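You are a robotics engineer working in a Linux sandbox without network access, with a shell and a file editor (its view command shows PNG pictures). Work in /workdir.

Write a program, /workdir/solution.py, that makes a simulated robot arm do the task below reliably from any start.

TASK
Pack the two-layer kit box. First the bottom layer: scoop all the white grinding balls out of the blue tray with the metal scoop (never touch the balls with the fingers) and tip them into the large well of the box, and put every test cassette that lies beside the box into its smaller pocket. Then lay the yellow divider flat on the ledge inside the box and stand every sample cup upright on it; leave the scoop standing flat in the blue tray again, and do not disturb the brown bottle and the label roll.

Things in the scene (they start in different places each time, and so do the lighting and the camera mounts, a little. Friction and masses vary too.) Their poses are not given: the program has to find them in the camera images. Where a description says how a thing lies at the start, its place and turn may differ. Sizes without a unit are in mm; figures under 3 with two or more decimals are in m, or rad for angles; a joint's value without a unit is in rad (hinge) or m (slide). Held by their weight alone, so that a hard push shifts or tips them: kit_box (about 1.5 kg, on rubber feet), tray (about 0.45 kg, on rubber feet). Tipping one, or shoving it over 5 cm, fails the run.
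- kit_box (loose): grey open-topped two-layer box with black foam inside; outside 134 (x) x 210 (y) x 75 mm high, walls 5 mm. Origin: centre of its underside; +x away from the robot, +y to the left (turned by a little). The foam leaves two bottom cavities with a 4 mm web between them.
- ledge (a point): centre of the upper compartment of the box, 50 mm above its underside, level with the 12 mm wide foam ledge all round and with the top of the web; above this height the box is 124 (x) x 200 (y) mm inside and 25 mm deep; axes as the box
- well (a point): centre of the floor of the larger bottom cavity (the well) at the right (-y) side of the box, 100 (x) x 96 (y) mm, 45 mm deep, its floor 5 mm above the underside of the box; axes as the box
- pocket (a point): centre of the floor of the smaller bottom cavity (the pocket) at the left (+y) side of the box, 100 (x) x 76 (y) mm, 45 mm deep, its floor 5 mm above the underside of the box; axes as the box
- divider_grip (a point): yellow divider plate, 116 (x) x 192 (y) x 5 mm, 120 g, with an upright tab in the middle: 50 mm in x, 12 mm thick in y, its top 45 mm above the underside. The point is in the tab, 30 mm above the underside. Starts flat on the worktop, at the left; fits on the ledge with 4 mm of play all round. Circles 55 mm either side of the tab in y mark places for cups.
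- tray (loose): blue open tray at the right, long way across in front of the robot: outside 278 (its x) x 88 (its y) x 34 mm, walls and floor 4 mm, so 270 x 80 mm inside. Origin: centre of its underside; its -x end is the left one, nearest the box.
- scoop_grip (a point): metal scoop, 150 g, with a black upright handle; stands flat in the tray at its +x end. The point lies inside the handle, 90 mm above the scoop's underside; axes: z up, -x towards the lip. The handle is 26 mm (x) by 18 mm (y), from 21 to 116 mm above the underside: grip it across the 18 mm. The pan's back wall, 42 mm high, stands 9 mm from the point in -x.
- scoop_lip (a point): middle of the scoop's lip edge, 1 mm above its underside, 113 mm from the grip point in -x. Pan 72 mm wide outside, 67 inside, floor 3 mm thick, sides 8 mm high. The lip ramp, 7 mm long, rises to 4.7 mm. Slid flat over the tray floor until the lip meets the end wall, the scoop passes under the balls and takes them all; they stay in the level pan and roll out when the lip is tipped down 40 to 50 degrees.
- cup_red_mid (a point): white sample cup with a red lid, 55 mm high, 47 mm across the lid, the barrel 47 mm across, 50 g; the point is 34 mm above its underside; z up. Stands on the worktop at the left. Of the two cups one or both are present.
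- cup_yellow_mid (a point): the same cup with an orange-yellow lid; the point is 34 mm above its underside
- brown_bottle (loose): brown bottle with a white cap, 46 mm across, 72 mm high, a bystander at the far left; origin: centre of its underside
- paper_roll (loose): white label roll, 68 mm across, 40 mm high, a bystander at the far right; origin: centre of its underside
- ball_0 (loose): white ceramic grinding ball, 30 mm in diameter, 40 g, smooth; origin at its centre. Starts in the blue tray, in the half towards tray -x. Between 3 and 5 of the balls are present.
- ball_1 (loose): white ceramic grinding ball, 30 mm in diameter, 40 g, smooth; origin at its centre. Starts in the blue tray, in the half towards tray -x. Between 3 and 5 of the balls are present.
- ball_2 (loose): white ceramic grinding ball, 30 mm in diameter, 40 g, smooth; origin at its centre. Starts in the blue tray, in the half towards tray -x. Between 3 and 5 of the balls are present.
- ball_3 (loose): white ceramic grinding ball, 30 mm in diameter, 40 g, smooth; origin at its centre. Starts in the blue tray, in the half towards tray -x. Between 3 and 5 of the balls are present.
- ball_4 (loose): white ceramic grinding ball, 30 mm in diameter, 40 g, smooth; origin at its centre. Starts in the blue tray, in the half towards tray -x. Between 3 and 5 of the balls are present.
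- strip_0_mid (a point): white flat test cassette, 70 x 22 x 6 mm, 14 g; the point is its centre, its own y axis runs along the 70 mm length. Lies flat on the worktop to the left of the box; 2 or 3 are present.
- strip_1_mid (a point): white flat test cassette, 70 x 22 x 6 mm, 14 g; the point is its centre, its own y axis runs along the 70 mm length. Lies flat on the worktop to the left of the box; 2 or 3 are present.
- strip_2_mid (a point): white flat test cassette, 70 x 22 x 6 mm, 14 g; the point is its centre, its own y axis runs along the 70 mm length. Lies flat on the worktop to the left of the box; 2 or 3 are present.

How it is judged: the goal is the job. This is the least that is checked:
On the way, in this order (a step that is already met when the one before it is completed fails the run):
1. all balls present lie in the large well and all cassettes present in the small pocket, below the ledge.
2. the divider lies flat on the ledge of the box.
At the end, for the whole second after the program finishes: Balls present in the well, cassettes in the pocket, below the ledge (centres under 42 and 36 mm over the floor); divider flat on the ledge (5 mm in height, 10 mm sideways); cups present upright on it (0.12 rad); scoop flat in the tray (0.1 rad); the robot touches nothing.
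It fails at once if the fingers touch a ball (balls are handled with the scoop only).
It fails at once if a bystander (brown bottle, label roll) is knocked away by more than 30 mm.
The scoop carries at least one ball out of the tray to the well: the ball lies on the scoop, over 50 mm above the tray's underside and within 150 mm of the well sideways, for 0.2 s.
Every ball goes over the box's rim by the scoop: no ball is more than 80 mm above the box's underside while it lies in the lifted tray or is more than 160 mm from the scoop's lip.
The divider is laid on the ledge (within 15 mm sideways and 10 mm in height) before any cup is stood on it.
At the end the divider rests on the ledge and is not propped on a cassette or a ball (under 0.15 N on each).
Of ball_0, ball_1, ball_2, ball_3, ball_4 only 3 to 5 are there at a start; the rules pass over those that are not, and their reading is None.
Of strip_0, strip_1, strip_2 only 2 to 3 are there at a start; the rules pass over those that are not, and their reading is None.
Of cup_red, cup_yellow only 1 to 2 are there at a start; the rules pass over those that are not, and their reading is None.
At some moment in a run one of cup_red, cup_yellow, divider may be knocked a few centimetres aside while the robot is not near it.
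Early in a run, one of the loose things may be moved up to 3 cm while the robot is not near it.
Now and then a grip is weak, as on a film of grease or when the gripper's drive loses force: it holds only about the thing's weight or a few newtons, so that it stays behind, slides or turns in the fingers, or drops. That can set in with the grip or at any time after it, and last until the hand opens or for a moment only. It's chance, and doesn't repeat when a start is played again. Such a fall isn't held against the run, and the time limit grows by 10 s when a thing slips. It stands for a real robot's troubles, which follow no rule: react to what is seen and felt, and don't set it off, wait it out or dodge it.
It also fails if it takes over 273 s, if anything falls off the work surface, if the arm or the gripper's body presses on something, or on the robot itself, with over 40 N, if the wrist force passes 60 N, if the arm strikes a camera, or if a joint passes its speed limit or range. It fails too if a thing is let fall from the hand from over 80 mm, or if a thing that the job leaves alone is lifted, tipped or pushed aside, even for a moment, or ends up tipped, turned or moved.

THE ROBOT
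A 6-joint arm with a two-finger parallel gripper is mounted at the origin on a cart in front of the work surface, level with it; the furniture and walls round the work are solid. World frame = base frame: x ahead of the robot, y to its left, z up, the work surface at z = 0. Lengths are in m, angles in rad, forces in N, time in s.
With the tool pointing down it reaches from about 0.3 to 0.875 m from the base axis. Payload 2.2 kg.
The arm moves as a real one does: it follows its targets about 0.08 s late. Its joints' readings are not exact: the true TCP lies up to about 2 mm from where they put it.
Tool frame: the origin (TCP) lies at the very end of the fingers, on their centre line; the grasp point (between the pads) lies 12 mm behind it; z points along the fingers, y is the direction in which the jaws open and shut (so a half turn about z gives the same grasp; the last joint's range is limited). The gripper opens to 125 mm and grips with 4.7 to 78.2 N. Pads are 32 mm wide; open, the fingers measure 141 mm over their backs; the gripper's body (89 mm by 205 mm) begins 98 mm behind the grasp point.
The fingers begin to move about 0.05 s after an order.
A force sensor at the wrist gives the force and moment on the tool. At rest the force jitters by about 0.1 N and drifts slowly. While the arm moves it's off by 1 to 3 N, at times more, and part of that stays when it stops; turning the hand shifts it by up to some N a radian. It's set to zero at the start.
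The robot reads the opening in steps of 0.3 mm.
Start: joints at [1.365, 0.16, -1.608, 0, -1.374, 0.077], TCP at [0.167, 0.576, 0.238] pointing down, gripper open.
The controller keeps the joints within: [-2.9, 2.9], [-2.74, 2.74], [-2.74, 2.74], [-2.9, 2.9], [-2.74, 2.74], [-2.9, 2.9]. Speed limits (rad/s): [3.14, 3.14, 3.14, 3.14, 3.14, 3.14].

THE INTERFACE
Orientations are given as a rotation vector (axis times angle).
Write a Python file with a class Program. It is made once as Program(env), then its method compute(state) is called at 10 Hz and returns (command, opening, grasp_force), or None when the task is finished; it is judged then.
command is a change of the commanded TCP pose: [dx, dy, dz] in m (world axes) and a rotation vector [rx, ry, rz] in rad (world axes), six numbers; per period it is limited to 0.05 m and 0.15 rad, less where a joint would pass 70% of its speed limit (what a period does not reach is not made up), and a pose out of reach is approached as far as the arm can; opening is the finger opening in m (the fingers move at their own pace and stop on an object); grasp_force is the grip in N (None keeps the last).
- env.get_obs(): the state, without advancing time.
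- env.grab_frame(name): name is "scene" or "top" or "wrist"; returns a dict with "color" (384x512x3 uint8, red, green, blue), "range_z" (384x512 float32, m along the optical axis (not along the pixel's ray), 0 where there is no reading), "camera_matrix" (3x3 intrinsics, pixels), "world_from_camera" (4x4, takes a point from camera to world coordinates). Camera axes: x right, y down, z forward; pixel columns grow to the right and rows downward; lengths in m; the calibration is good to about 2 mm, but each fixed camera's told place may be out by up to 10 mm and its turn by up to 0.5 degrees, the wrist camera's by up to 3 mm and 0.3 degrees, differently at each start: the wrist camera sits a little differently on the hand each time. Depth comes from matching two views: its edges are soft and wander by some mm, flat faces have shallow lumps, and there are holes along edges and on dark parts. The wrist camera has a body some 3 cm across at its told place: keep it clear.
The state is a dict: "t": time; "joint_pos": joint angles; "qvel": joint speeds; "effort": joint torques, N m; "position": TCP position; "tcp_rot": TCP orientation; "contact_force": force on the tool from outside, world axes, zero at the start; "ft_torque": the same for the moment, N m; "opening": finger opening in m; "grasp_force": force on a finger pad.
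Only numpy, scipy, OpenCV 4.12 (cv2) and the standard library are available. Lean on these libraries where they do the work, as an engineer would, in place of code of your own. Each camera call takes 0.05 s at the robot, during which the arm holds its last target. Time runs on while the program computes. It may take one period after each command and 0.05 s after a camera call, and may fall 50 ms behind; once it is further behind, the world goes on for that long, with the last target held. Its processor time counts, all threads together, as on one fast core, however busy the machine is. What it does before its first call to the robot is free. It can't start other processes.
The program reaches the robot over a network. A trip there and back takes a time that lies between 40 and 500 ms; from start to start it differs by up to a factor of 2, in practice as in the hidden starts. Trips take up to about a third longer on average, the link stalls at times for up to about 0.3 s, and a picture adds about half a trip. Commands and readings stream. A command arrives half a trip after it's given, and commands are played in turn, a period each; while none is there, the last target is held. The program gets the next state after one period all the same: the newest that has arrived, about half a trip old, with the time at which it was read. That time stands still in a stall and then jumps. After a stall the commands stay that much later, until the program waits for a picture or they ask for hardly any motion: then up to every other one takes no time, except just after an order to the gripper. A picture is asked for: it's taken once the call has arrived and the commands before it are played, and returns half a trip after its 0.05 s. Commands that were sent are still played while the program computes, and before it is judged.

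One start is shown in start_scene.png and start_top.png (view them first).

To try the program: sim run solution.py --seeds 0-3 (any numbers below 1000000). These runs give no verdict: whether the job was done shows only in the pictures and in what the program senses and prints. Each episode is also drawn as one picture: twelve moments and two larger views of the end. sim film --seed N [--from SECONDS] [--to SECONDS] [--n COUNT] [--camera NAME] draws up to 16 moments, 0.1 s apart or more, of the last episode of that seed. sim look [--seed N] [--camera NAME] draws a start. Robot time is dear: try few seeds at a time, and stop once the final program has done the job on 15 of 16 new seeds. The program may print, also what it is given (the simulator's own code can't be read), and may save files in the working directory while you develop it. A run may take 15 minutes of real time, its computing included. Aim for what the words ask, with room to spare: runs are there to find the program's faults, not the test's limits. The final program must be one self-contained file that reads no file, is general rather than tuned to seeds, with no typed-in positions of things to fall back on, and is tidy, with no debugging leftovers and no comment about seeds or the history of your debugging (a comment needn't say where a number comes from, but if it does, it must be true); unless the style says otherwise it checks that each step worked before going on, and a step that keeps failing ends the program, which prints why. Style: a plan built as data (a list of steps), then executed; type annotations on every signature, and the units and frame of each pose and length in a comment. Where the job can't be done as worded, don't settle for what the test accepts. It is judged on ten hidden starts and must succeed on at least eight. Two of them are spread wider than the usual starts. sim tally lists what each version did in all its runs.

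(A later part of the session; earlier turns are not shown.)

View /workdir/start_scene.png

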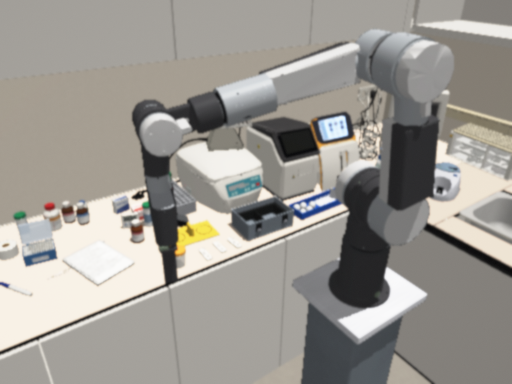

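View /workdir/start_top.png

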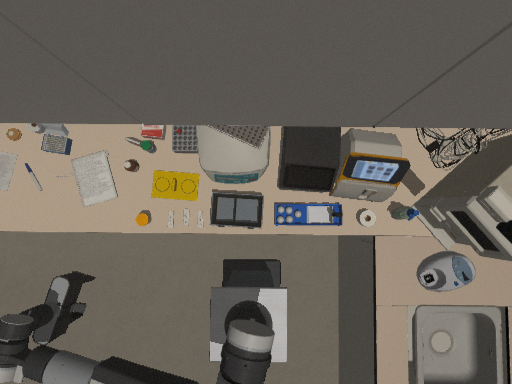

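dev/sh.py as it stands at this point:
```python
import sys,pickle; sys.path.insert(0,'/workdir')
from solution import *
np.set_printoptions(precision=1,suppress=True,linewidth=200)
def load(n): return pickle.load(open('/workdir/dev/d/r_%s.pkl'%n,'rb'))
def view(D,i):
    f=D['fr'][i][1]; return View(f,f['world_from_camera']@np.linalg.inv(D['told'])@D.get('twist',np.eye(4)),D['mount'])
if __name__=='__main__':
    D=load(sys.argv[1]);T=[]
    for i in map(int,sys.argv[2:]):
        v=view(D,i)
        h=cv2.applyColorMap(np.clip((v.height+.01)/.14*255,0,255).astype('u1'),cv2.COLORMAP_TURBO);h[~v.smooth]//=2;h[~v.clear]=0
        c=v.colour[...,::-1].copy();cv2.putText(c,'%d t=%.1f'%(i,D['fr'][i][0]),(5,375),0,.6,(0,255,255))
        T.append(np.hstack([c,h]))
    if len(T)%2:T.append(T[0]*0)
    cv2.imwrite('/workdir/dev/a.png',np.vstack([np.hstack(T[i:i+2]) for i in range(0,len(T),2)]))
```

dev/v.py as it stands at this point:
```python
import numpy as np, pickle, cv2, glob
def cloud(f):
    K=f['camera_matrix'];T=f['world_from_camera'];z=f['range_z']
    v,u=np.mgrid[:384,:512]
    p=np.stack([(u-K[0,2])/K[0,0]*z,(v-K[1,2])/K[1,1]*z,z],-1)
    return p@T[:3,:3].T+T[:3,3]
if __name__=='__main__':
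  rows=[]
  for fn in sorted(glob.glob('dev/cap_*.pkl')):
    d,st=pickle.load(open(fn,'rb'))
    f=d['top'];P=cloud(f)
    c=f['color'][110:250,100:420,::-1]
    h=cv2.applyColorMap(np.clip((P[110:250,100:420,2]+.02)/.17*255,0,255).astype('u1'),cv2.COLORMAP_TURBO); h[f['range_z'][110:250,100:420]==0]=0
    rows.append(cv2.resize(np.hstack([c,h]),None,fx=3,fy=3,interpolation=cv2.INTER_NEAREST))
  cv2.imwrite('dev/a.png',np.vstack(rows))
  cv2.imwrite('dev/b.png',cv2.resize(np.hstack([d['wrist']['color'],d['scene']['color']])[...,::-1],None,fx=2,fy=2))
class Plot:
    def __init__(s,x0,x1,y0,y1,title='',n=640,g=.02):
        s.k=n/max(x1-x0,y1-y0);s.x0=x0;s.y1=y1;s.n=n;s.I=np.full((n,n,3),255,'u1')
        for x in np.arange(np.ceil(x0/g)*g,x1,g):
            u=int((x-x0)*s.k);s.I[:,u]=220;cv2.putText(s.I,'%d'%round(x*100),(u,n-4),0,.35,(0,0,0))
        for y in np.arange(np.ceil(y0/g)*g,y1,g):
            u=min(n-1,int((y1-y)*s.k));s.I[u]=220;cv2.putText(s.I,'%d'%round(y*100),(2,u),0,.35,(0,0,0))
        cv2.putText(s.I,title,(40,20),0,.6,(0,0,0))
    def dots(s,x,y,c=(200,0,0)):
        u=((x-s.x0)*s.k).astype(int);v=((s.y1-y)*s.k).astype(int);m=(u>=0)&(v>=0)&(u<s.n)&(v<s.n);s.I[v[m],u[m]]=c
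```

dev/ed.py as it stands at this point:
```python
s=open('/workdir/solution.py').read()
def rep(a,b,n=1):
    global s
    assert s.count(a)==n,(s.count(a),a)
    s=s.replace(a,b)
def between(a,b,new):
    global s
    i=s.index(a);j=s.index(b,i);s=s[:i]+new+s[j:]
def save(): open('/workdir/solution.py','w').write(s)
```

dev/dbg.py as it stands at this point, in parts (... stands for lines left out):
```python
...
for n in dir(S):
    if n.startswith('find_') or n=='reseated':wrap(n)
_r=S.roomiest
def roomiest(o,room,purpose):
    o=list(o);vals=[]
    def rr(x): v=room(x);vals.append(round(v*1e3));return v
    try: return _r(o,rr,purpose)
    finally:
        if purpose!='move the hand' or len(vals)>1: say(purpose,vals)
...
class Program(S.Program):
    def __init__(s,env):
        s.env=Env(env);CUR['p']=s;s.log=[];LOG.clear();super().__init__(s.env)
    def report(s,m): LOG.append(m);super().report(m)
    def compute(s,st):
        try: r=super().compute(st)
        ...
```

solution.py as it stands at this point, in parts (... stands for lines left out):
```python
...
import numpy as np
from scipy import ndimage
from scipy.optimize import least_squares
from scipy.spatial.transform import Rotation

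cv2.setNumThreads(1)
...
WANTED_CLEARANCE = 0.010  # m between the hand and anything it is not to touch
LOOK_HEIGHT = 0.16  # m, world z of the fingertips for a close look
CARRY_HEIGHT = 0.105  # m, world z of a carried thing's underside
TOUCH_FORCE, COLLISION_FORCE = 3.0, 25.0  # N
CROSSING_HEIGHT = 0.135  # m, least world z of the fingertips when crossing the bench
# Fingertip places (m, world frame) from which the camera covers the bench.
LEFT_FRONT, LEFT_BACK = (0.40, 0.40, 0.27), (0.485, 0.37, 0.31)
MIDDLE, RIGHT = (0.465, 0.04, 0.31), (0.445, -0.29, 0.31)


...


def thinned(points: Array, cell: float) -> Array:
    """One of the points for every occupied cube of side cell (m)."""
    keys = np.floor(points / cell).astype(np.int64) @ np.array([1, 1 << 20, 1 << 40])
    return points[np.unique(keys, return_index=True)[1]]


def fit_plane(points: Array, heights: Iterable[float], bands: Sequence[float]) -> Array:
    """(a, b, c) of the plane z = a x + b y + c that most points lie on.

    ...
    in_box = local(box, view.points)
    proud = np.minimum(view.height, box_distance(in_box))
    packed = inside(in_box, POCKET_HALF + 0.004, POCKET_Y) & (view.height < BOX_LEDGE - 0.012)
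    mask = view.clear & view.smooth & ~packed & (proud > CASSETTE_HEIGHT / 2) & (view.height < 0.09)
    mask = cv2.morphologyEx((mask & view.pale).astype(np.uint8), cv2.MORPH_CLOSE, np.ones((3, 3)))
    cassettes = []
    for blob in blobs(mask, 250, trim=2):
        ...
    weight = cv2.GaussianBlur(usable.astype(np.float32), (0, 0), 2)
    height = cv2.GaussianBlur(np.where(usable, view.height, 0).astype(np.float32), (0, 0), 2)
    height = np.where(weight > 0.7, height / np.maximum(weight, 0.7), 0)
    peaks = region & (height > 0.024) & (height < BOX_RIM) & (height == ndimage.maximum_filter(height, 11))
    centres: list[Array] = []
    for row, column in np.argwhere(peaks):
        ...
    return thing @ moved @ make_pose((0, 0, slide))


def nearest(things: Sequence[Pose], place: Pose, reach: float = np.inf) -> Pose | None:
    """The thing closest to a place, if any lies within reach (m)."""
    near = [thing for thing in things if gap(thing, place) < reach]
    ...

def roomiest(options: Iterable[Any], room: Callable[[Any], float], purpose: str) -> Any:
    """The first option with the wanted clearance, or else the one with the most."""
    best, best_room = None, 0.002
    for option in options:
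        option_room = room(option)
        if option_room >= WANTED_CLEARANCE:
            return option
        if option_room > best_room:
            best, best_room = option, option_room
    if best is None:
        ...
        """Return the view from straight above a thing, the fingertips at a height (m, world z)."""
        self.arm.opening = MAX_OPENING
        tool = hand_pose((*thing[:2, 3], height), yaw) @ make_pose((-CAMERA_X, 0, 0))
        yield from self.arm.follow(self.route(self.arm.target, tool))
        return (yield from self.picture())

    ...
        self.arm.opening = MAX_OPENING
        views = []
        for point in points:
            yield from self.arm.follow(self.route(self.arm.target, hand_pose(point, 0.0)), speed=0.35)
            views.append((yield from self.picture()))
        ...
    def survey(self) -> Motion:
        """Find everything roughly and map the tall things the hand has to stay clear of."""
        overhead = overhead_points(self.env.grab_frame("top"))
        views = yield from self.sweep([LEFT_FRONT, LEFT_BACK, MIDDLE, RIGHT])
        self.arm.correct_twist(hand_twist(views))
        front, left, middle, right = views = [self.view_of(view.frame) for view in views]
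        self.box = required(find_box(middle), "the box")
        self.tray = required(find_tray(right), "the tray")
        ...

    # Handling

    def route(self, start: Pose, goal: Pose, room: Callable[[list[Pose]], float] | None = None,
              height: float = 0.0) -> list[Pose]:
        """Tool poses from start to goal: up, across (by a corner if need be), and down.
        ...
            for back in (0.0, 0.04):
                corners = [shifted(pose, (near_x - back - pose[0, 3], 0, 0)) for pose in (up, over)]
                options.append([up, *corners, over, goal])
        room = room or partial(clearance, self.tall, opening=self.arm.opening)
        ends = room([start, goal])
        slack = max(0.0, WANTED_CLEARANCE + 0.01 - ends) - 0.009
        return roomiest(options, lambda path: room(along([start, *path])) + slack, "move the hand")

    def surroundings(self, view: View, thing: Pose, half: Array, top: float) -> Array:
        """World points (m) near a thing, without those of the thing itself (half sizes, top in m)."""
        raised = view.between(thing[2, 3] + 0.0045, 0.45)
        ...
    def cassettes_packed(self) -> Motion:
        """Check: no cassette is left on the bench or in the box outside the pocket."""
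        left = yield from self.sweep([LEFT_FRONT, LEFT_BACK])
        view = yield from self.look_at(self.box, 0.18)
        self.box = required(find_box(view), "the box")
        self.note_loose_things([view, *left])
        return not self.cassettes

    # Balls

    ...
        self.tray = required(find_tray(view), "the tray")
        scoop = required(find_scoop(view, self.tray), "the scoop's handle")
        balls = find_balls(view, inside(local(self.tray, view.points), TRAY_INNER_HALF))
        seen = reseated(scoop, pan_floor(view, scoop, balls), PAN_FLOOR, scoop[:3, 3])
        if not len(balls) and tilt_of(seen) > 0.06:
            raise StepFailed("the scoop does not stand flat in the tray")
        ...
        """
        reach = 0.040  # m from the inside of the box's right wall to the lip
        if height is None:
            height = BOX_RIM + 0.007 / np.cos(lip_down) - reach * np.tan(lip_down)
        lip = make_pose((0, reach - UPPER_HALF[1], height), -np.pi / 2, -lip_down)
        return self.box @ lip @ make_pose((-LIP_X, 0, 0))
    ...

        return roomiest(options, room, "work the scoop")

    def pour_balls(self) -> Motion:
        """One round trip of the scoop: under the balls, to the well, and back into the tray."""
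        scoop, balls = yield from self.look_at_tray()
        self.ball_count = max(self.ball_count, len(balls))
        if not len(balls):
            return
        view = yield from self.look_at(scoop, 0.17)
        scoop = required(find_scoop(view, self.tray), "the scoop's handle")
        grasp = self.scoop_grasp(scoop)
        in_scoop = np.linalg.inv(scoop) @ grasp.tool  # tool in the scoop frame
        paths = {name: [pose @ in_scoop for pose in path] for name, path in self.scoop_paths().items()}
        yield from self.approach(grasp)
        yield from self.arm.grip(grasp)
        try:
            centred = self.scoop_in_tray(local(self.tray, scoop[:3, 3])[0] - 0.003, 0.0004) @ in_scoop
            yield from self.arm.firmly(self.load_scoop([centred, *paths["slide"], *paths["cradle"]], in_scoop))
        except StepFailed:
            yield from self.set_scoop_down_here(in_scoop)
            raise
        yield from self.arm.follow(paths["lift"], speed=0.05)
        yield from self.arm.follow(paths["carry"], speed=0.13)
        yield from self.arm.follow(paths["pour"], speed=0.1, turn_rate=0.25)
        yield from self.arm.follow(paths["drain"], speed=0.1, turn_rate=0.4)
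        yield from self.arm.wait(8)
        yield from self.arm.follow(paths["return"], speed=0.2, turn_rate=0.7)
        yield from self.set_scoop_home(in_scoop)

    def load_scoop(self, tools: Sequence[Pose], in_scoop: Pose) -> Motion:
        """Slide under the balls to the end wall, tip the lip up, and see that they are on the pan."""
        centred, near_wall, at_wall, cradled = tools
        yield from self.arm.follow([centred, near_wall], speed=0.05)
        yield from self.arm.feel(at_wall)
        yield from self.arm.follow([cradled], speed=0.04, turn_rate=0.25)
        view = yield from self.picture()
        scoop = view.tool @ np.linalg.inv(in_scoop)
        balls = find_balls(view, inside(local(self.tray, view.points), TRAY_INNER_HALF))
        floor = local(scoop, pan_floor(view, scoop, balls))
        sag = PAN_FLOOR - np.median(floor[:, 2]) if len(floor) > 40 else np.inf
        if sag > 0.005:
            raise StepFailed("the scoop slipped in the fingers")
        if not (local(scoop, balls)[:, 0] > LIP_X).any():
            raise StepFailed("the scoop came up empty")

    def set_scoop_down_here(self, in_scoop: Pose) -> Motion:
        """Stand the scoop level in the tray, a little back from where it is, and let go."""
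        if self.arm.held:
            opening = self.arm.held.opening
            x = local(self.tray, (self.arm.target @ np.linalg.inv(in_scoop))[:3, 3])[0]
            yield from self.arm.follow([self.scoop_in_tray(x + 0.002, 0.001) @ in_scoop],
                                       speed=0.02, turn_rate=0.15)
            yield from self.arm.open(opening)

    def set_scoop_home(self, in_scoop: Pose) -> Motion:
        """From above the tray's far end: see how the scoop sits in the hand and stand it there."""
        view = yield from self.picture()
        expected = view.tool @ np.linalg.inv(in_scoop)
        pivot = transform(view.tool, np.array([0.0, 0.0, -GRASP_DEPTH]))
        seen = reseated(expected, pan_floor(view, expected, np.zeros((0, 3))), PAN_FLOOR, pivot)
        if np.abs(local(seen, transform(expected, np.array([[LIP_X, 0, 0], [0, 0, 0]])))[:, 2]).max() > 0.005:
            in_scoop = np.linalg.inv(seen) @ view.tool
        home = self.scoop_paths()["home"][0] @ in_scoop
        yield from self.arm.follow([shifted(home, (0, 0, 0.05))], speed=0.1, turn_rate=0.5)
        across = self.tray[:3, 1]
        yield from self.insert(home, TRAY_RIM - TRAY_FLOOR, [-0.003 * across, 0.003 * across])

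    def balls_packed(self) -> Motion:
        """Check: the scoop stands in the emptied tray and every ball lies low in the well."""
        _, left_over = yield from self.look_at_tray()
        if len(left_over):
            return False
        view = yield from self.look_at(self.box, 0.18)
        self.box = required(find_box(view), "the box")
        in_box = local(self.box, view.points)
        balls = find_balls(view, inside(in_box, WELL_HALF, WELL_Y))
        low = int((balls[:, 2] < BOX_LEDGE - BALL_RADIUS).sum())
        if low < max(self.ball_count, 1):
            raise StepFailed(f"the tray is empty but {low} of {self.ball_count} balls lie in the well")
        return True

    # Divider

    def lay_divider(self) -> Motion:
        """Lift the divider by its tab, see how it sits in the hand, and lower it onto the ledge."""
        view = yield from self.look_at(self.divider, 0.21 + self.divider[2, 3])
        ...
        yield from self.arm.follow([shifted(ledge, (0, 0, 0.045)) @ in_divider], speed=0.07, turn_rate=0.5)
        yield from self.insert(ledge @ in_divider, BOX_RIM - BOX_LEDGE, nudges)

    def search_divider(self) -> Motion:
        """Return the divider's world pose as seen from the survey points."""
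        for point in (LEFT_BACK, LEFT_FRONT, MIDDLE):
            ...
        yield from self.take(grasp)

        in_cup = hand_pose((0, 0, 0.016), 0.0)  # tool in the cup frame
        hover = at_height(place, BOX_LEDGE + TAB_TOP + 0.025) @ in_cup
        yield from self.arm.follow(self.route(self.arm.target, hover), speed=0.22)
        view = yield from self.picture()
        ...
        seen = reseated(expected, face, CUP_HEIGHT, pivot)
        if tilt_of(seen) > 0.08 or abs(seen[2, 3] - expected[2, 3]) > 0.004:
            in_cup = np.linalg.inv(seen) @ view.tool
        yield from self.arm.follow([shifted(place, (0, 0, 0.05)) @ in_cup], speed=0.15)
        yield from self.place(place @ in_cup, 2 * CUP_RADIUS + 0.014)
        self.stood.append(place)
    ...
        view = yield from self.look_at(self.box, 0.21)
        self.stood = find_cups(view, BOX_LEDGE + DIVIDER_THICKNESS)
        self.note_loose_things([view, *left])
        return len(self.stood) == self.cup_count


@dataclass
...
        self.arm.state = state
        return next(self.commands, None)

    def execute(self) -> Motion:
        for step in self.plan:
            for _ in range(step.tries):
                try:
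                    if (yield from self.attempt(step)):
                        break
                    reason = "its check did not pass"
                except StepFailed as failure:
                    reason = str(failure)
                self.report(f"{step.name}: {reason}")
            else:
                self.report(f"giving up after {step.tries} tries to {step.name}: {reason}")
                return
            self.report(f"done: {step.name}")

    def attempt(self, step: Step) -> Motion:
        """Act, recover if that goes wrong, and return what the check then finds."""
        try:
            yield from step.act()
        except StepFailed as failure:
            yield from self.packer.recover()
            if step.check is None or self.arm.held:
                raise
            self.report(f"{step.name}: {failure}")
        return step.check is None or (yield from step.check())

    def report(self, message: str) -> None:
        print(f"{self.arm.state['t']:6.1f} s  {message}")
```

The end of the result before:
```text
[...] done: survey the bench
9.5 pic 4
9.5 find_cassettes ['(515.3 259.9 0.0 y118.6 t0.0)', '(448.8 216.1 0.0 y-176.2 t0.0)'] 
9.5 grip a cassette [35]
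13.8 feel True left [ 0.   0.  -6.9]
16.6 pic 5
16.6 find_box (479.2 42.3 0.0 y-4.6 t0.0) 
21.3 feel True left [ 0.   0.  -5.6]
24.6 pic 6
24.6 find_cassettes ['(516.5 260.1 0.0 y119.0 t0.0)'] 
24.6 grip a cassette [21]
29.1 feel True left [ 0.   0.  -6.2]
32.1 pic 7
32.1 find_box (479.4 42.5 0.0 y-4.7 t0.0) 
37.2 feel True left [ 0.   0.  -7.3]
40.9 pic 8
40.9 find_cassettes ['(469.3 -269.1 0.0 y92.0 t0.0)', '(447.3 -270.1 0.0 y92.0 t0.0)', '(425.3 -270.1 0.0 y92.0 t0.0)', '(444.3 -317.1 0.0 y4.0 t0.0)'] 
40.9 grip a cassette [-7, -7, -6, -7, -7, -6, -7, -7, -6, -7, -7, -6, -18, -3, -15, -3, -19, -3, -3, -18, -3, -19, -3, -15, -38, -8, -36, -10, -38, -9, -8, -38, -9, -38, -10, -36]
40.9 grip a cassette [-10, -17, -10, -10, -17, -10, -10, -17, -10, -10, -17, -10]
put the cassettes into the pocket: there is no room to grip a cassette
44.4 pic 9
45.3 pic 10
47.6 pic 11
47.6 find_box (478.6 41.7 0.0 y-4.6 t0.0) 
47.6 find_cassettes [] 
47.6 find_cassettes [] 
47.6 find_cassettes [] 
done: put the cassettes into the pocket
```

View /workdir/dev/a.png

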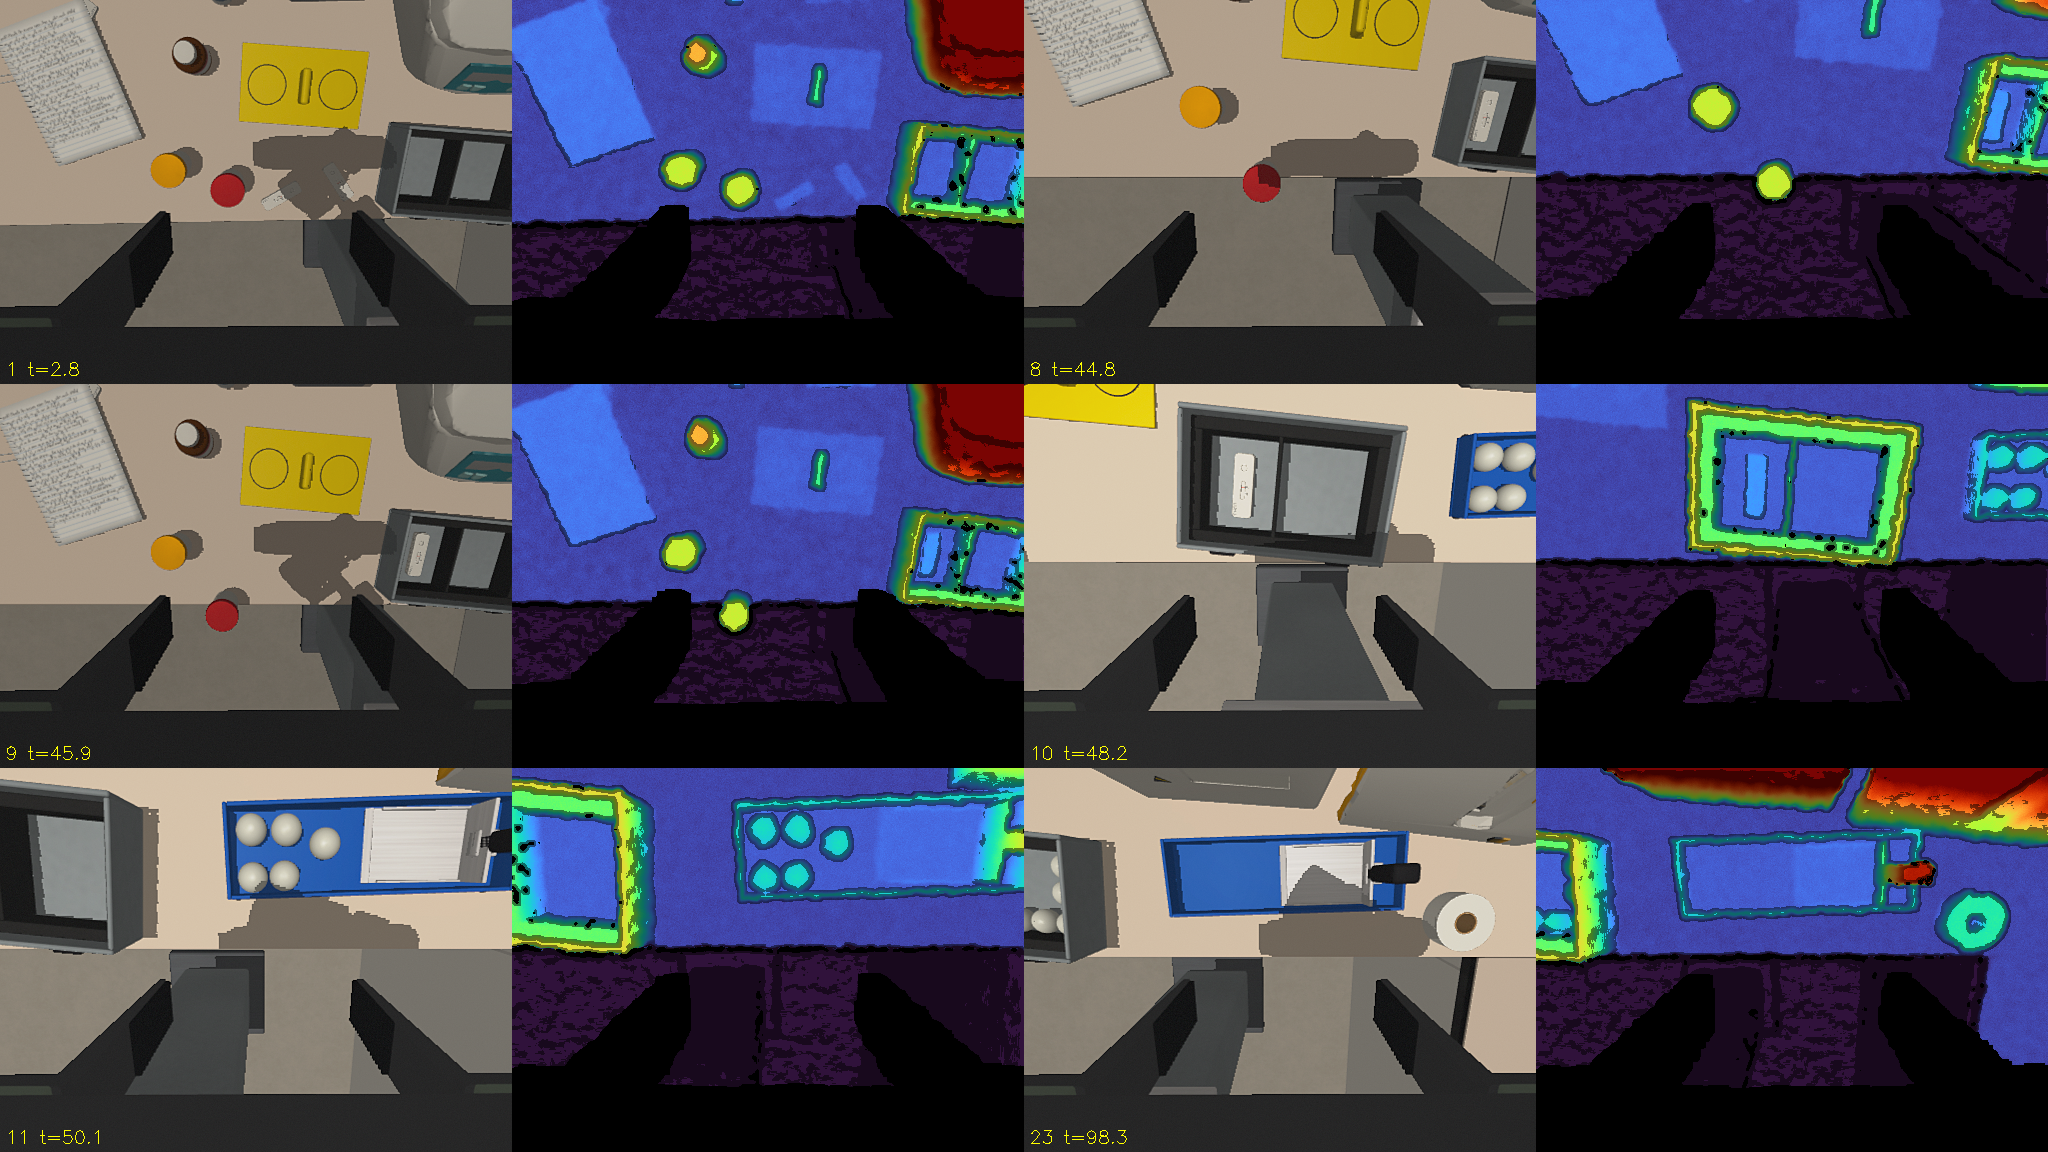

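```bash
cd /workdir/dev; cat > t8.py <<'E'
from sh import *
from v import Plot
D=load('7796');T=D['tall'];print(len(T))
A=[]
for lo,hi in[(.085,.1),(.1,.115),(.115,.135),(.135,.2),(.2,.3),(.3,1)]:
    p=Plot(-.4,0,.4,.8,str((lo,hi)));q=T[(T[:,2]>lo)&(T[:,2]<hi)]
    for d in (0,.0006):p.dots(-q[:,1]+d,q[:,0]);p.dots(-q[:,1]+d,q[:,0]+.0006)
    t=np.linspace(-1,1,200);R=np.vstack([np.c_[t*.058,0*t+s*.096,0*t] for s in(1,-1)]+[np.c_[0*t+s*.058,t*.096,0*t] for s in(1,-1)]);R=transform(make_pose((.5952,.3033,0),-.084),R);p.dots(-R[:,1],R[:,0],(0,0,255))
    A.append(p.I)
cv2.imwrite('a.png',np.vstack([np.hstack(A[:3]),np.hstack(A[3:])]))
E
python3 t8.py
```

View /workdir/dev/a.png

```text
8369
```

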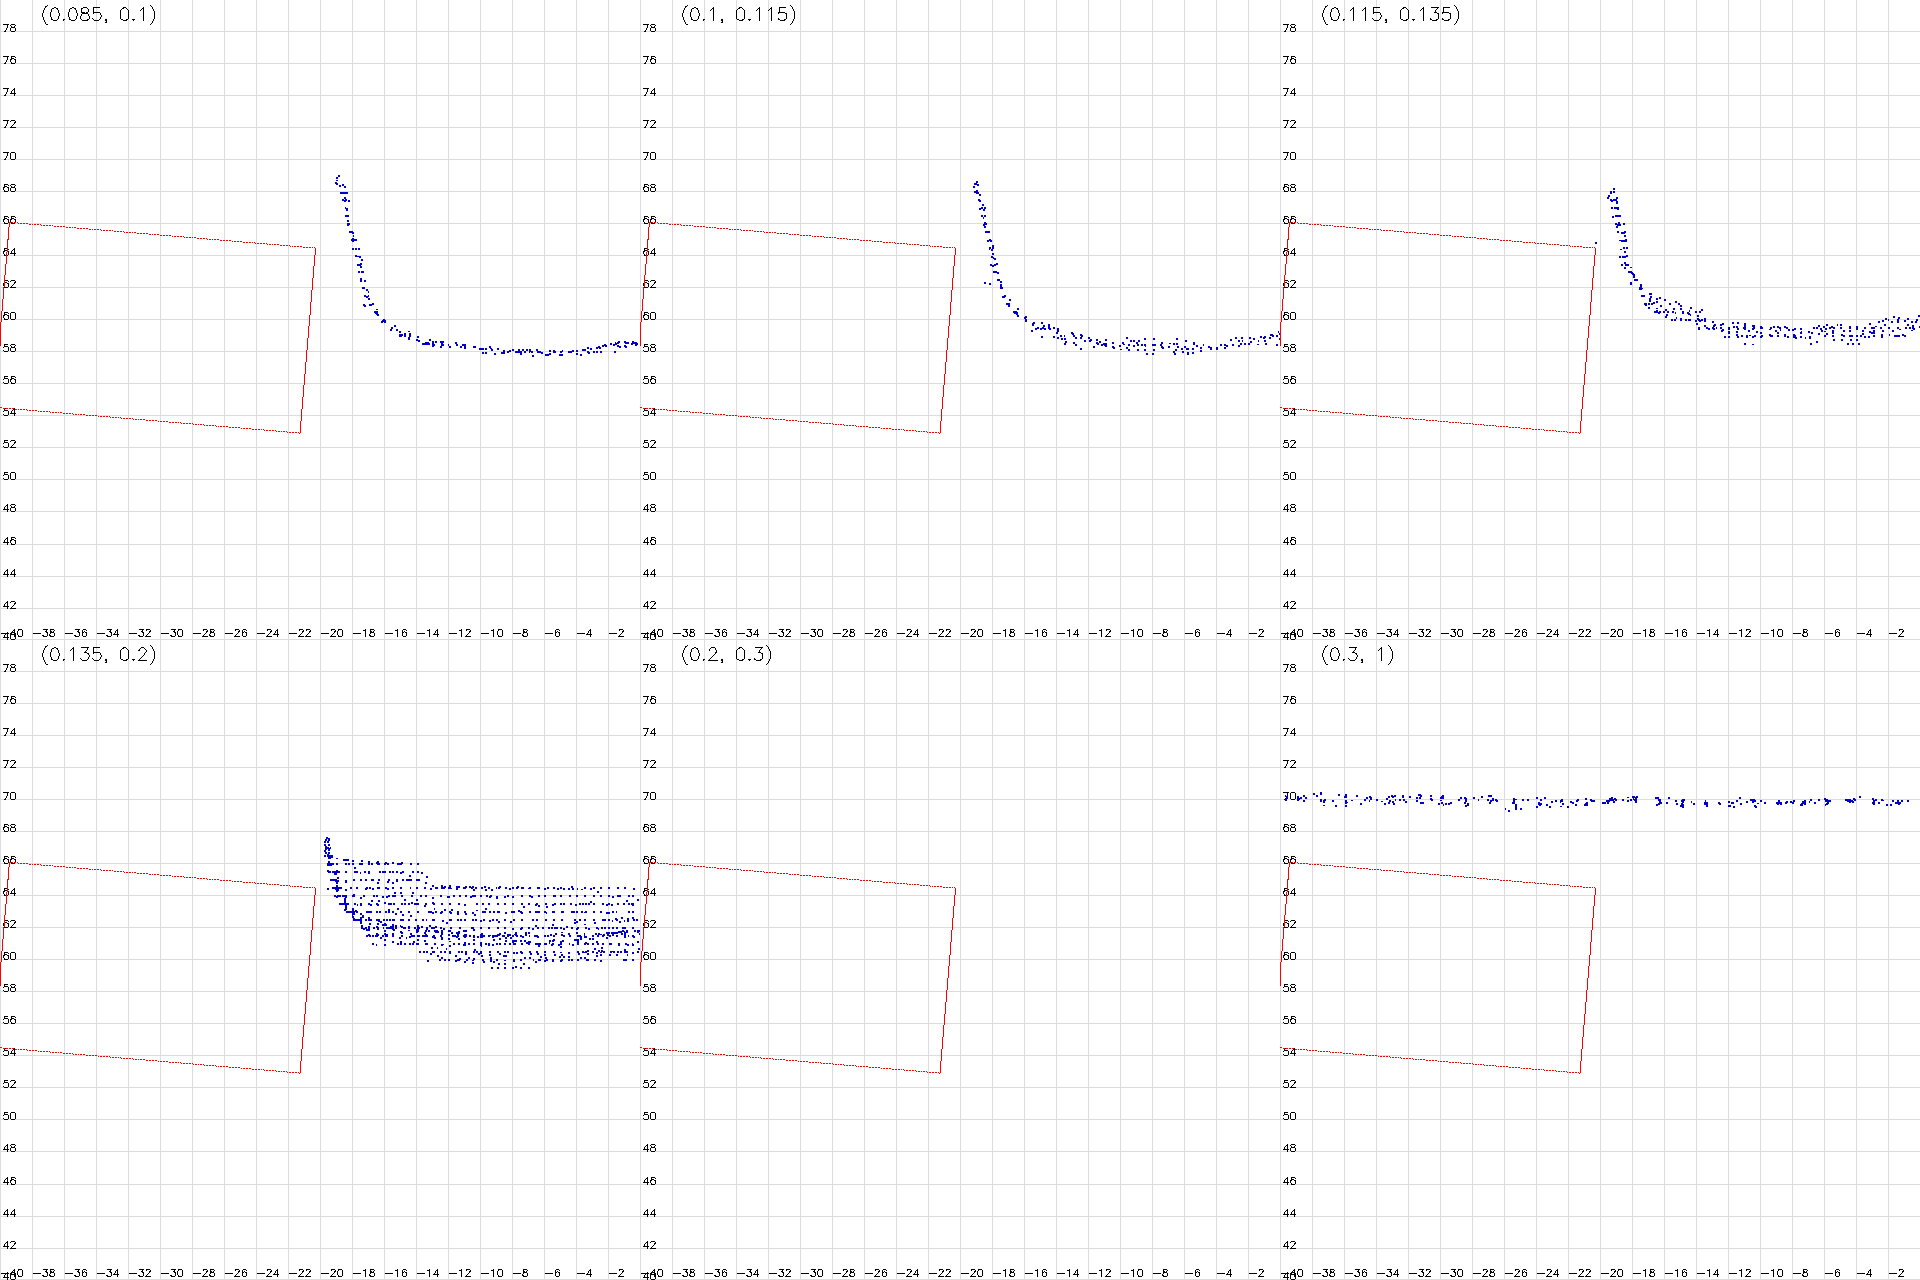

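```bash
cd /workdir/dev; python3 - <<'E'
from ed import *
rep("from scipy.spatial.transform","from scipy.spatial import cKDTree\nfrom scipy.spatial.transform")
between('''    """One of the points for every''',"def fit_plane",'''    """One of the points for every occupied cube of side cell (m), strays left out."""
    keys = np.floor(points / cell).astype(np.int64) @ np.array([1, 1 << 20, 1 << 40])
    points = points[np.unique(keys, return_index=True)[1]]
    return points[cKDTree(points).query_ball_point(points, 2 * cell, return_length=True) > 4]


''')
rep("MIDDLE, RIGHT = (0.465, 0.04, 0.31), (0.445, -0.29, 0.31)","MIDDLE, RIGHT, FAR_RIGHT = (0.465, 0.04, 0.31), (0.445, -0.27, 0.31), (0.42, -0.45, 0.31)")
rep("[LEFT_FRONT, LEFT_BACK, MIDDLE, RIGHT]","[LEFT_FRONT, LEFT_BACK, MIDDLE, RIGHT, FAR_RIGHT]")
rep("hand_twist(views))","hand_twist(views[1:4]))")
rep("front, left, middle, right = views =","front, left, middle, right, _ = views =")
rep('''    mask = view.clear & view.smooth & ~packed & (proud > CASSETTE_HEIGHT / 2) & (view.height < 0.09)
''','''    in_range = (in_box[..., 1] > -BOX_HALF[1]) & (view.height < 0.09)  # not on the tray's side
    mask = view.clear & view.smooth & in_range & ~packed & (proud > CASSETTE_HEIGHT / 2)
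''')
between("def roomiest(","    best, best_room",'''def roomiest(options: Iterable[Any], room: Callable[[Any], float], purpose: str,
             wanted: float = WANTED_CLEARANCE) -> Any:
    """The first option with the wanted clearance (m), or else the one with the most."""
''')
rep("if option_room >= WANTED_CLEARANCE:","if option_room >= wanted:")
between("    def route(","        lowest =",'''    def route(self, goal: Pose, height: float = 0.0) -> list[Pose]:
        """Tool poses to a goal: up, across at a height (m, world z) or more, and down.

        It crosses nearer the robot, or higher, where the tall things call for that.
        """
        start = self.arm.target
''')
between("        room = room or","    def surroundings",'''        room = partial(clearance, self.tall, opening=self.arm.opening)
        wanted = min(2 * WANTED_CLEARANCE, room([start, goal]) - 0.001)
        return roomiest(options, lambda path: room(along([start, *path])), "move the hand", wanted)

''')
import ed
ed.s=ed.s.replace("self.route(self.arm.target, ","self.route(")
# divider
between("    def lay_divider","    def search_divider",'''    def divider_grasp(self, obstacles: Array) -> Grasp:
        """Across the tab's thickness, leaning back if need be; failing that, across its length."""
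        ways = [(0.0, lean, TAB_THICKNESS) for lean in (0.0, 0.17, 0.33)]
        ways += [(np.pi / 2, 0.0, TAB_LENGTH), (-np.pi / 2, 0.0, TAB_LENGTH), (-np.pi / 2, 0.25, TAB_LENGTH)]
        options = [Grasp(self.divider @ hand_pose((0, 0, 0.026), yaw, lean) @ make_pose((0, 0, GRASP_DEPTH)),
                         width + 0.026, width, 60.0) for yaw, lean, width in ways]
        return roomiest(options, lambda g: clearance(obstacles, [g.tool], g.opening), "grip the divider")

    def divider_path(self, obstacles: Array, grasp: Grasp) -> list[Pose]:
        """World poses of the divider on its way to above the box.

        A corner may lie under an overhang, so it can be drawn aside before it goes up.
        """
        start, hover = self.divider, at_height(self.box, CARRY_HEIGHT)
        in_divider = np.linalg.inv(start) @ grasp.tool  # tool in the divider frame
        raised = obstacles[obstacles[:, 2] > start[2, 3] + 0.02]
        options = []
        for x, y in sorted(product(np.arange(0, -0.09, -0.02), np.arange(-0.02, 0.07, 0.02)), key=np.linalg.norm):
            aside = shifted(start, (x, y, 0.015))
            up = at_height(aside, max(CARRY_HEIGHT, aside[2, 3]))
            options.append([aside, up, shifted(hover, (0, up[1, 3] - hover[1, 3], 0)), hover])

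        def room(path: list[Pose]) -> float:
            poses = along(path)
            plate = min(slab_distance(local(pose, raised), DIVIDER_HALF, 0, DIVIDER_THICKNESS).min()
                        for pose in poses)
            return min(plate, clearance(raised, [pose @ in_divider for pose in poses], grasp.width))

        if start[2, 3] > BOX_LEDGE / 2:  # caught in the box, it can only come straight up
            return [shifted(start, (0, 0, 0.03)), at_height(start, CARRY_HEIGHT + 0.02), hover]
        return roomiest(options, room, "carry the divider")

    def lay_divider(self) -> Motion:
        """Lift the divider by its tab, see how it sits in the hand, and lower it onto the ledge."""
        view = yield from self.look_at(self.divider, 0.21 + self.divider[2, 3])
        if (divider := find_divider(view)) is None:
            rough = yield from self.search_divider()
            view = yield from self.look_at(rough, 0.21 + rough[2, 3])
            divider = required(find_divider(view), "the divider")
        self.divider = divider
        obstacles = self.surroundings(view, divider, DIVIDER_HALF + 0.005, TAB_TOP + 0.008)
        grasp = self.divider_grasp(obstacles)
        in_divider = np.linalg.inv(divider) @ grasp.tool  # tool in the divider frame
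        path = [pose @ in_divider for pose in self.divider_path(obstacles, grasp)]

        yield from self.approach(grasp)
        yield from self.take(grasp)
        yield from self.arm.follow(path[:2], speed=0.1)
        yield from self.arm.follow(path[2:], speed=0.2, turn_rate=0.8)
        view = yield from self.picture()
        expected = view.tool @ np.linalg.inv(in_divider)
        face = view.points[view.yellow & view.smooth & view.clear][::5]
        face = face[inside(local(expected, face), DIVIDER_HALF)]
        in_divider = hold_as_seen(view, in_divider, face, DIVIDER_THICKNESS, 0.03)

        ledge = at_height(self.box, BOX_LEDGE)
        nudges = [self.box[:3, :3] @ (x, y, 0) for x, y in product((-0.003, 0.003), repeat=2)]
        yield from self.arm.follow([shifted(ledge, (0, 0, 0.045)) @ in_divider], speed=0.07, turn_rate=0.5)
        yield from self.insert(ledge @ in_divider, BOX_RIM - BOX_LEDGE, nudges)

''')
rep('''def nearest(things''','''def hold_as_seen(view: View, hold: Pose, face: Array, face_z: float, tolerance: float) -> Pose:
    """Pose of the tool in the frame of the thing it holds: hold, unless the thing has slipped.

    face and face_z are as for reseated; tolerance is the turn (rad) that does not yet count.
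    """
    expected = view.tool @ np.linalg.inv(hold)
    seen = reseated(expected, face, face_z, transform(view.tool, np.array([0.0, 0.0, -GRASP_DEPTH])))
    slip = np.linalg.inv(expected) @ seen
    slipped = tilt_of(slip) > tolerance or abs(slip[2, 3]) > 0.004
    return np.linalg.inv(seen) @ view.tool if slipped else hold


def nearest(things''')
between("        view = yield from self.look_at(self.box, 0.18)\n        if (divider","\n    # Cups",'''        view = yield from self.look_at(self.box, 0.18)
        self.divider = divider = required(find_divider(view), "the divider in the box")
        if gap(divider, self.box) > 0.009 or abs(divider[2, 3] - BOX_LEDGE) > 0.004 or tilt_of(divider) > 0.03:
            raise StepFailed("the divider does not lie flat on the ledge")
''')
# cups
between("        hover = at_height(place, BOX_LEDGE","        yield from self.arm.follow([shifted(place, (0, 0, 0.05))",'''        passes_cup = any(other[1, 3] > place[1, 3] for other in self.stood)
        in_the_way = DIVIDER_THICKNESS + CUP_HEIGHT if passes_cup else TAB_TOP
        hover = at_height(place, BOX_LEDGE + in_the_way + 0.022) @ in_cup
        yield from self.arm.follow(self.route(hover), speed=0.22)
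        view = yield from self.picture()
        face = view.points[(view.red | view.yellow) & view.smooth]
        relative = local(view.tool @ np.linalg.inv(in_cup), face)
        face = face[inside(relative, np.full(2, 0.04)) & (relative[:, 2] > 0.005)]
        in_cup = hold_as_seen(view, in_cup, face, CUP_HEIGHT, 0.08)
''')
rep("shifted(place, (0, 0, 0.05)) @ in_cup], speed=0.15)","shifted(place, (0, 0, 0.045)) @ in_cup], speed=0.12)")
rep("        return len(self.stood) == self.cup_count\n",'''        if len(self.stood) < self.cup_count:
            raise StepFailed(f"{len(self.stood)} of {self.cup_count} cups stand on the divider")
''')
rep("        return not self.cassettes\n",'''        if self.cassettes:
            raise StepFailed("a cassette still lies outside the pocket")
''')
# scoop
rep('''        seen = reseated(scoop, pan_floor''','''        balls = balls[balls[:, 2] < TRAY_FLOOR + PAN_FLOOR + BALL_RADIUS + 0.005]
        seen = reseated(scoop, pan_floor''')
between("    def pour_balls","    def balls_packed",'''    def pour_balls(self) -> Motion:
        """One round trip of the scoop: under the balls, to the well, and back into the tray."""
        scoop, balls = yield from self.look_at_tray()
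        self.ball_count = max(self.ball_count, len(balls))
        if not len(balls):
            return
        view = yield from self.look_at(scoop, 0.17)
        scoop = required(find_scoop(view, self.tray), "the scoop's handle")
        grasp = self.scoop_grasp(scoop)
        hold = np.linalg.inv(scoop) @ grasp.tool  # tool in the scoop frame
        yield from self.approach(grasp)
        yield from self.arm.grip(grasp)
        try:
            yield from self.arm.firmly(self.load_scoop(hold))
        except StepFailed:
            yield from self.set_scoop_down_here(hold)
            raise
        yield from self.move_scoop("lift", hold, 0.05, 0.25)
        yield from self.move_scoop("carry", hold, 0.13, 0.7)
        sag, _ = yield from self.look_at_pan(hold)
        if 0.003 < sag < 0.05:
            hold = shifted(hold, (0, 0, sag))
        yield from self.move_scoop("pour", hold, 0.1, 0.25)
        yield from self.move_scoop("drain", hold, 0.1, 0.4)
        yield from self.arm.wait(8)
        yield from self.move_scoop("return", hold, 0.2, 0.7)
        yield from self.set_scoop_home(hold)

    def move_scoop(self, stage: str, hold: Pose, speed: float, turn_rate: float) -> Motion:
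        """Take the scoop along one stage (m/s, rad/s); hold: the tool in the scoop frame."""
        yield from self.arm.follow([pose @ hold for pose in self.scoop_paths()[stage]], speed, turn_rate)

    def place_in_tray(self, hold: Pose) -> Array:
        """Where the held scoop's origin is meant to be now (m, tray frame)."""
        return local(self.tray, (self.arm.target @ np.linalg.inv(hold))[:3, 3])

    def look_at_pan(self, hold: Pose) -> Motion:
        """Return how far (m) the pan hangs below its place in the hand, and how many balls it shows."""
        view = yield from self.picture()
        scoop = view.tool @ np.linalg.inv(hold)
        middle = scoop @ make_pose(((LIP_X + HEEL_X) / 2, 0, 0))
        relative = local(middle, view.points)
        over_pan = inside(relative, np.array([(HEEL_X - LIP_X) / 2, PAN_HALF_WIDTH]))
        balls = find_balls(view, over_pan & (relative[..., 2] < 0.042) & (relative[..., 2] > -0.02))
        floor = local(scoop, pan_floor(view, scoop, balls))
        return PAN_FLOOR - np.median(floor[:, 2]) if len(floor) > 40 else np.inf, len(balls)

    def load_scoop(self, hold: Pose) -> Motion:
        """Slide under the balls to the end wall, tip the lip up, and see that they are on the pan."""
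        centred = self.scoop_in_tray(self.place_in_tray(hold)[0] - 0.003, SKIM)
        near_wall, at_wall = self.scoop_paths()["slide"]
        yield from self.arm.follow([centred @ hold, near_wall @ hold], speed=0.05)
        yield from self.arm.feel(at_wall @ hold)
        yield from self.move_scoop("cradle", hold, 0.04, 0.25)
        sag, balls = yield from self.look_at_pan(hold)
        if sag > 0.005:
            raise StepFailed("the scoop slipped in the fingers")
        if not balls:
            raise StepFailed("the scoop came up empty")

    def set_scoop_down_here(self, hold: Pose) -> Motion:
        """Level the scoop, stand it in the tray where it is, and let go."""
        if self.arm.held:
            opening = self.arm.held.opening
            x = self.place_in_tray(hold)[0] + 0.002
            yield from self.arm.follow([self.scoop_in_tray(x, 0.008) @ hold], speed=0.02, turn_rate=0.15)
            yield from self.arm.feel(self.scoop_in_tray(x, -0.001) @ hold)
            yield from self.arm.open(opening)

    def set_scoop_home(self, hold: Pose) -> Motion:
        """From above the tray's far end: see how the scoop sits in the hand and stand it there."""
        view = yield from self.picture()
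        floor = pan_floor(view, view.tool @ np.linalg.inv(hold), np.zeros((0, 3)))
        home = self.scoop_paths()["home"][0] @ hold_as_seen(view, hold, floor, PAN_FLOOR, 0.04)
        across = self.tray[:3, 1]
        yield from self.arm.follow([shifted(home, (0, 0, 0.05))], speed=0.1, turn_rate=0.5)
        yield from self.insert(home, TRAY_RIM - TRAY_FLOOR, [-0.003 * across, 0.003 * across])

''')
rep("0.0004)","SKIM)",2)
rep("TOUCH_FORCE, COLL","SKIM = 0.0004  # m by which the sliding scoop is held off the tray's floor\nTOUCH_FORCE, COLL")
rep("(height > 0.024) & (height < BOX_RIM) & (height ==","(height > 0.024) & (height ==")
rep("        if len(left_over):\n            return False\n","        if len(left_over):\n            raise StepFailed(\"there are still balls in the tray\")\n")
rep("balls lie in the well\")\n        return True\n","balls lie in the well\")\n")
rep("BOX_RIM + 0.007 / np.cos","BOX_RIM + 0.008 / np.cos")
between("    def execute(","    def report",'''    def execute(self) -> Motion:
        """Work through the plan; a step that keeps failing ends it."""
        for step in self.plan:
            for _ in range(step.tries):
                try:
                    yield from self.attempt(step)
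                    break
                except StepFailed as failure:
                    self.report(f"{step.name}: {failure}")
            else:
                self.report(f"giving up: could not {step.name} in {step.tries} tries")
                return
            self.report(f"done: {step.name}")

    def attempt(self, step: Step) -> Motion:
        """Act, recover if that goes wrong, then check; the check also updates what is left to do."""
        try:
            yield from step.act()
        except StepFailed as failure:
            yield from self.packer.recover()
            if step.check is None or self.arm.held:
                raise
            self.report(f"{step.name}: {failure}")
        if step.check is not None:
            yield from step.check()

''')
save()
E
sed -i 's/def roomiest(o,room,purpose):/def roomiest(o,room,purpose,*a):/; s/_r(o,rr,purpose)/_r(o,rr,purpose,*a)/; s/if .work the scoop. in l or .grip the div. in l/if "work the scoop" in l or "the divider [" in l/' dbg.py
cd ..; sim run dev/dbg.py --seeds 0,19,20-25
```

```text
seed 0: ran (138.79 s, 1.48 s of it while the program computed)
  peaks (forces smoothed over 0.04 s; joint_speed as a share of its limit): {'wrist_N': 21.68, 'joint_speed': 0.49}
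  printed:
       7.3 s  done: survey the bench
      49.8 s  done: put the cassettes into the pocket
      84.8 s  done: scoop the balls into the well
     103.4 s  done: lay the divider on the ledge
     137.0 s  done: stand the cups on the divider
    log f8b8 twist 0.0206 ['53.2 work the scoop [-32, -28, -2, 24]', '86.5 grip the divider [10]', '86.5 carry the divider [10]']
    forces>20 [(23.5, 23), (33.0, 24)]
seed 19: ran (131.75 s, 1.27 s of it while the program computed)
  peaks (forces smoothed over 0.04 s; joint_speed as a share of its limit): {'wrist_N': 17.65, 'joint_speed': 0.49}
  printed:
       7.1 s  done: survey the bench
      45.7 s  done: put the cassettes into the pocket
      78.3 s  done: scoop the balls into the well
      97.8 s  done: lay the divider on the ledge
     130.0 s  done: stand the cups on the divider
    log 1202 twist 0.0163 ['48.6 work the scoop [-3, -3, 24]', '80.4 grip the divider [50]', '80.4 carry the divider [18]']
    forces>20 []
seed 20: ran (121.11 s, 1.16 s of it while the program computed)
  peaks (forces smoothed over 0.04 s; joint_speed as a share of its limit): {'wrist_N': 21.49, 'joint_speed': 0.43}
  printed:
       7.2 s  done: survey the bench
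      43.7 s  put the cassettes into the pocket: the cassette is not in sight
      48.0 s  done: put the cassettes into the pocket
      82.0 s  done: scoop the balls into the well
     100.1 s  done: lay the divider on the ledge
     119.4 s  done: stand the cups on the divider
    log da61 twist 0.017 ['50.9 work the scoop [-8, -8, 18]', '83.7 grip the divider [50]', '83.7 carry the divider [39]']
    forces>20 [(31.2, 20)]
seed 21: ran (149.02 s, 1.36 s of it while the program computed)
  peaks (forces smoothed over 0.04 s; joint_speed as a share of its limit): {'wrist_N': 18.93, 'joint_speed': 0.4}
  printed:
       7.2 s  done: survey the bench
      60.0 s  done: put the cassettes into the pocket
      93.6 s  done: scoop the balls into the well
     114.0 s  done: lay the divider on the ledge
     147.2 s  done: stand the cups on the divider
    log 565a twist 0.0192 ['63.0 work the scoop [-2, -2, 22]', '95.3 grip the divider [-15, -10, -6, 43]', '95.3 carry the divider [2, -2, 14]']
    forces>20 []
seed 22: ran (135.04 s, 1.48 s of it while the program computed)
  peaks (forces smoothed over 0.04 s; joint_speed as a share of its limit): {'wrist_N': 18.01, 'joint_speed': 0.43}
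  printed:
       7.4 s  done: survey the bench
      63.3 s  done: put the cassettes into the pocket
      96.3 s  done: scoop the balls into the well
     114.4 s  done: lay the divider on the ledge
     133.1 s  done: stand the cups on the divider
    log fcd3 twist 0.021 ['66.3 work the scoop [-16, -14, 14]', '97.9 grip the divider [4, 16]', '97.9 carry the divider [8, -2, 7, 10]']
    forces>20 []
seed 23: ran (153.28 s, 1.62 s of it while the program computed)
  peaks (forces smoothed over 0.04 s; joint_speed as a share of its limit): {'wrist_N': 18.94, 'joint_speed': 0.32}
  printed:
       7.3 s  done: survey the bench
      63.5 s  done: put the cassettes into the pocket
      97.4 s  done: scoop the balls into the well
     115.8 s  done: lay the divider on the ledge
     151.4 s  done: stand the cups on the divider
    log f593 twist 0.0161 ['66.6 work the scoop [-12, -12, 15]', '99.3 grip the divider [1, 17]', '99.3 carry the divider [-2, -2, 4, 0, -2, 16]']
    forces>20 [(55.8, 22)]
seed 24: ran (55.03 s, 3.25 s of it while the program computed)
  peaks (forces smoothed over 0.04 s; joint_speed as a share of its limit): {'wrist_N': 6.87, 'joint_speed': 0.25}
  printed:
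       6.9 s  done: survey the bench
      11.8 s  put the cassettes into the pocket: there is no room to grip a cassette
      16.4 s  put the cassettes into the pocket: a cassette still lies outside the pocket
      18.9 s  put the cassettes into the pocket: there is no room to grip a cassette
      23.7 s  put the cassettes into the pocket: a cassette still lies outside the pocket
      26.1 s  put the cassettes into the pocket: there is no room to grip a cassette
      31.0 s  put the cassettes into the pocket: a cassette still lies outside the pocket
      33.5 s  put the cassettes into the pocket: there is no room to grip a cassette
      38.1 s  put the cassettes into the pocket: a cassette still lies outside the pocket
      40.6 s  put the cassettes into the pocket: there is no room to grip a cassette
      45.5 s  put the cassettes into the pocket: a cassette still lies outside the pocket
      48.1 s  put the cassettes into the pocket: there is no room to grip a cassette
      53.2 s  put the cassettes into the pocket: a cassette still lies outside the pocket
      53.2 s  giving up: could not put the cassettes into the pocket in 6 tries
    log 9c57 twist 0.0193 []
    forces>20 []
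seed 25: ran (160.85 s, 1.43 s of it while the program computed)
  peaks (forces smoothed over 0.04 s; joint_speed as a share of its limit): {'wrist_N': 18.09, 'joint_speed': 0.41}
  printed:
       7.0 s  done: survey the bench
      63.8 s  done: put the cassettes into the pocket
      74.2 s  scoop the balls into the well: the grip has gone weak
      75.4 s  scoop the balls into the well: there are still balls in the tray
     106.8 s  done: scoop the balls into the well
     125.6 s  done: lay the divider on the ledge
     159.1 s  done: stand the cups on the divider
    log 1c92 twist 0.0203 ['66.8 work the scoop [-5, -4, 22]', '77.1 work the scoop [-5, -4, 22]', '108.8 grip the divider [17]', '108.8 carry the divider [18]']
    forces>20 []
seed 0 drawn, picture: /workdir/pics/film_41_0.png
seed 19 drawn, picture: /workdir/pics/film_41_19.png
seed 20 drawn, picture: /workdir/pics/film_41_20.png
seed 21 drawn, picture: /workdir/pics/film_41_21.png
seed 22 drawn, picture: /workdir/pics/film_41_22.png
seed 23 drawn, picture: /workdir/pics/film_41_23.png
seed 24 drawn, picture: /workdir/pics/film_41_24.png
seed 25 drawn, picture: /workdir/pics/film_41_25.png
8 run
```

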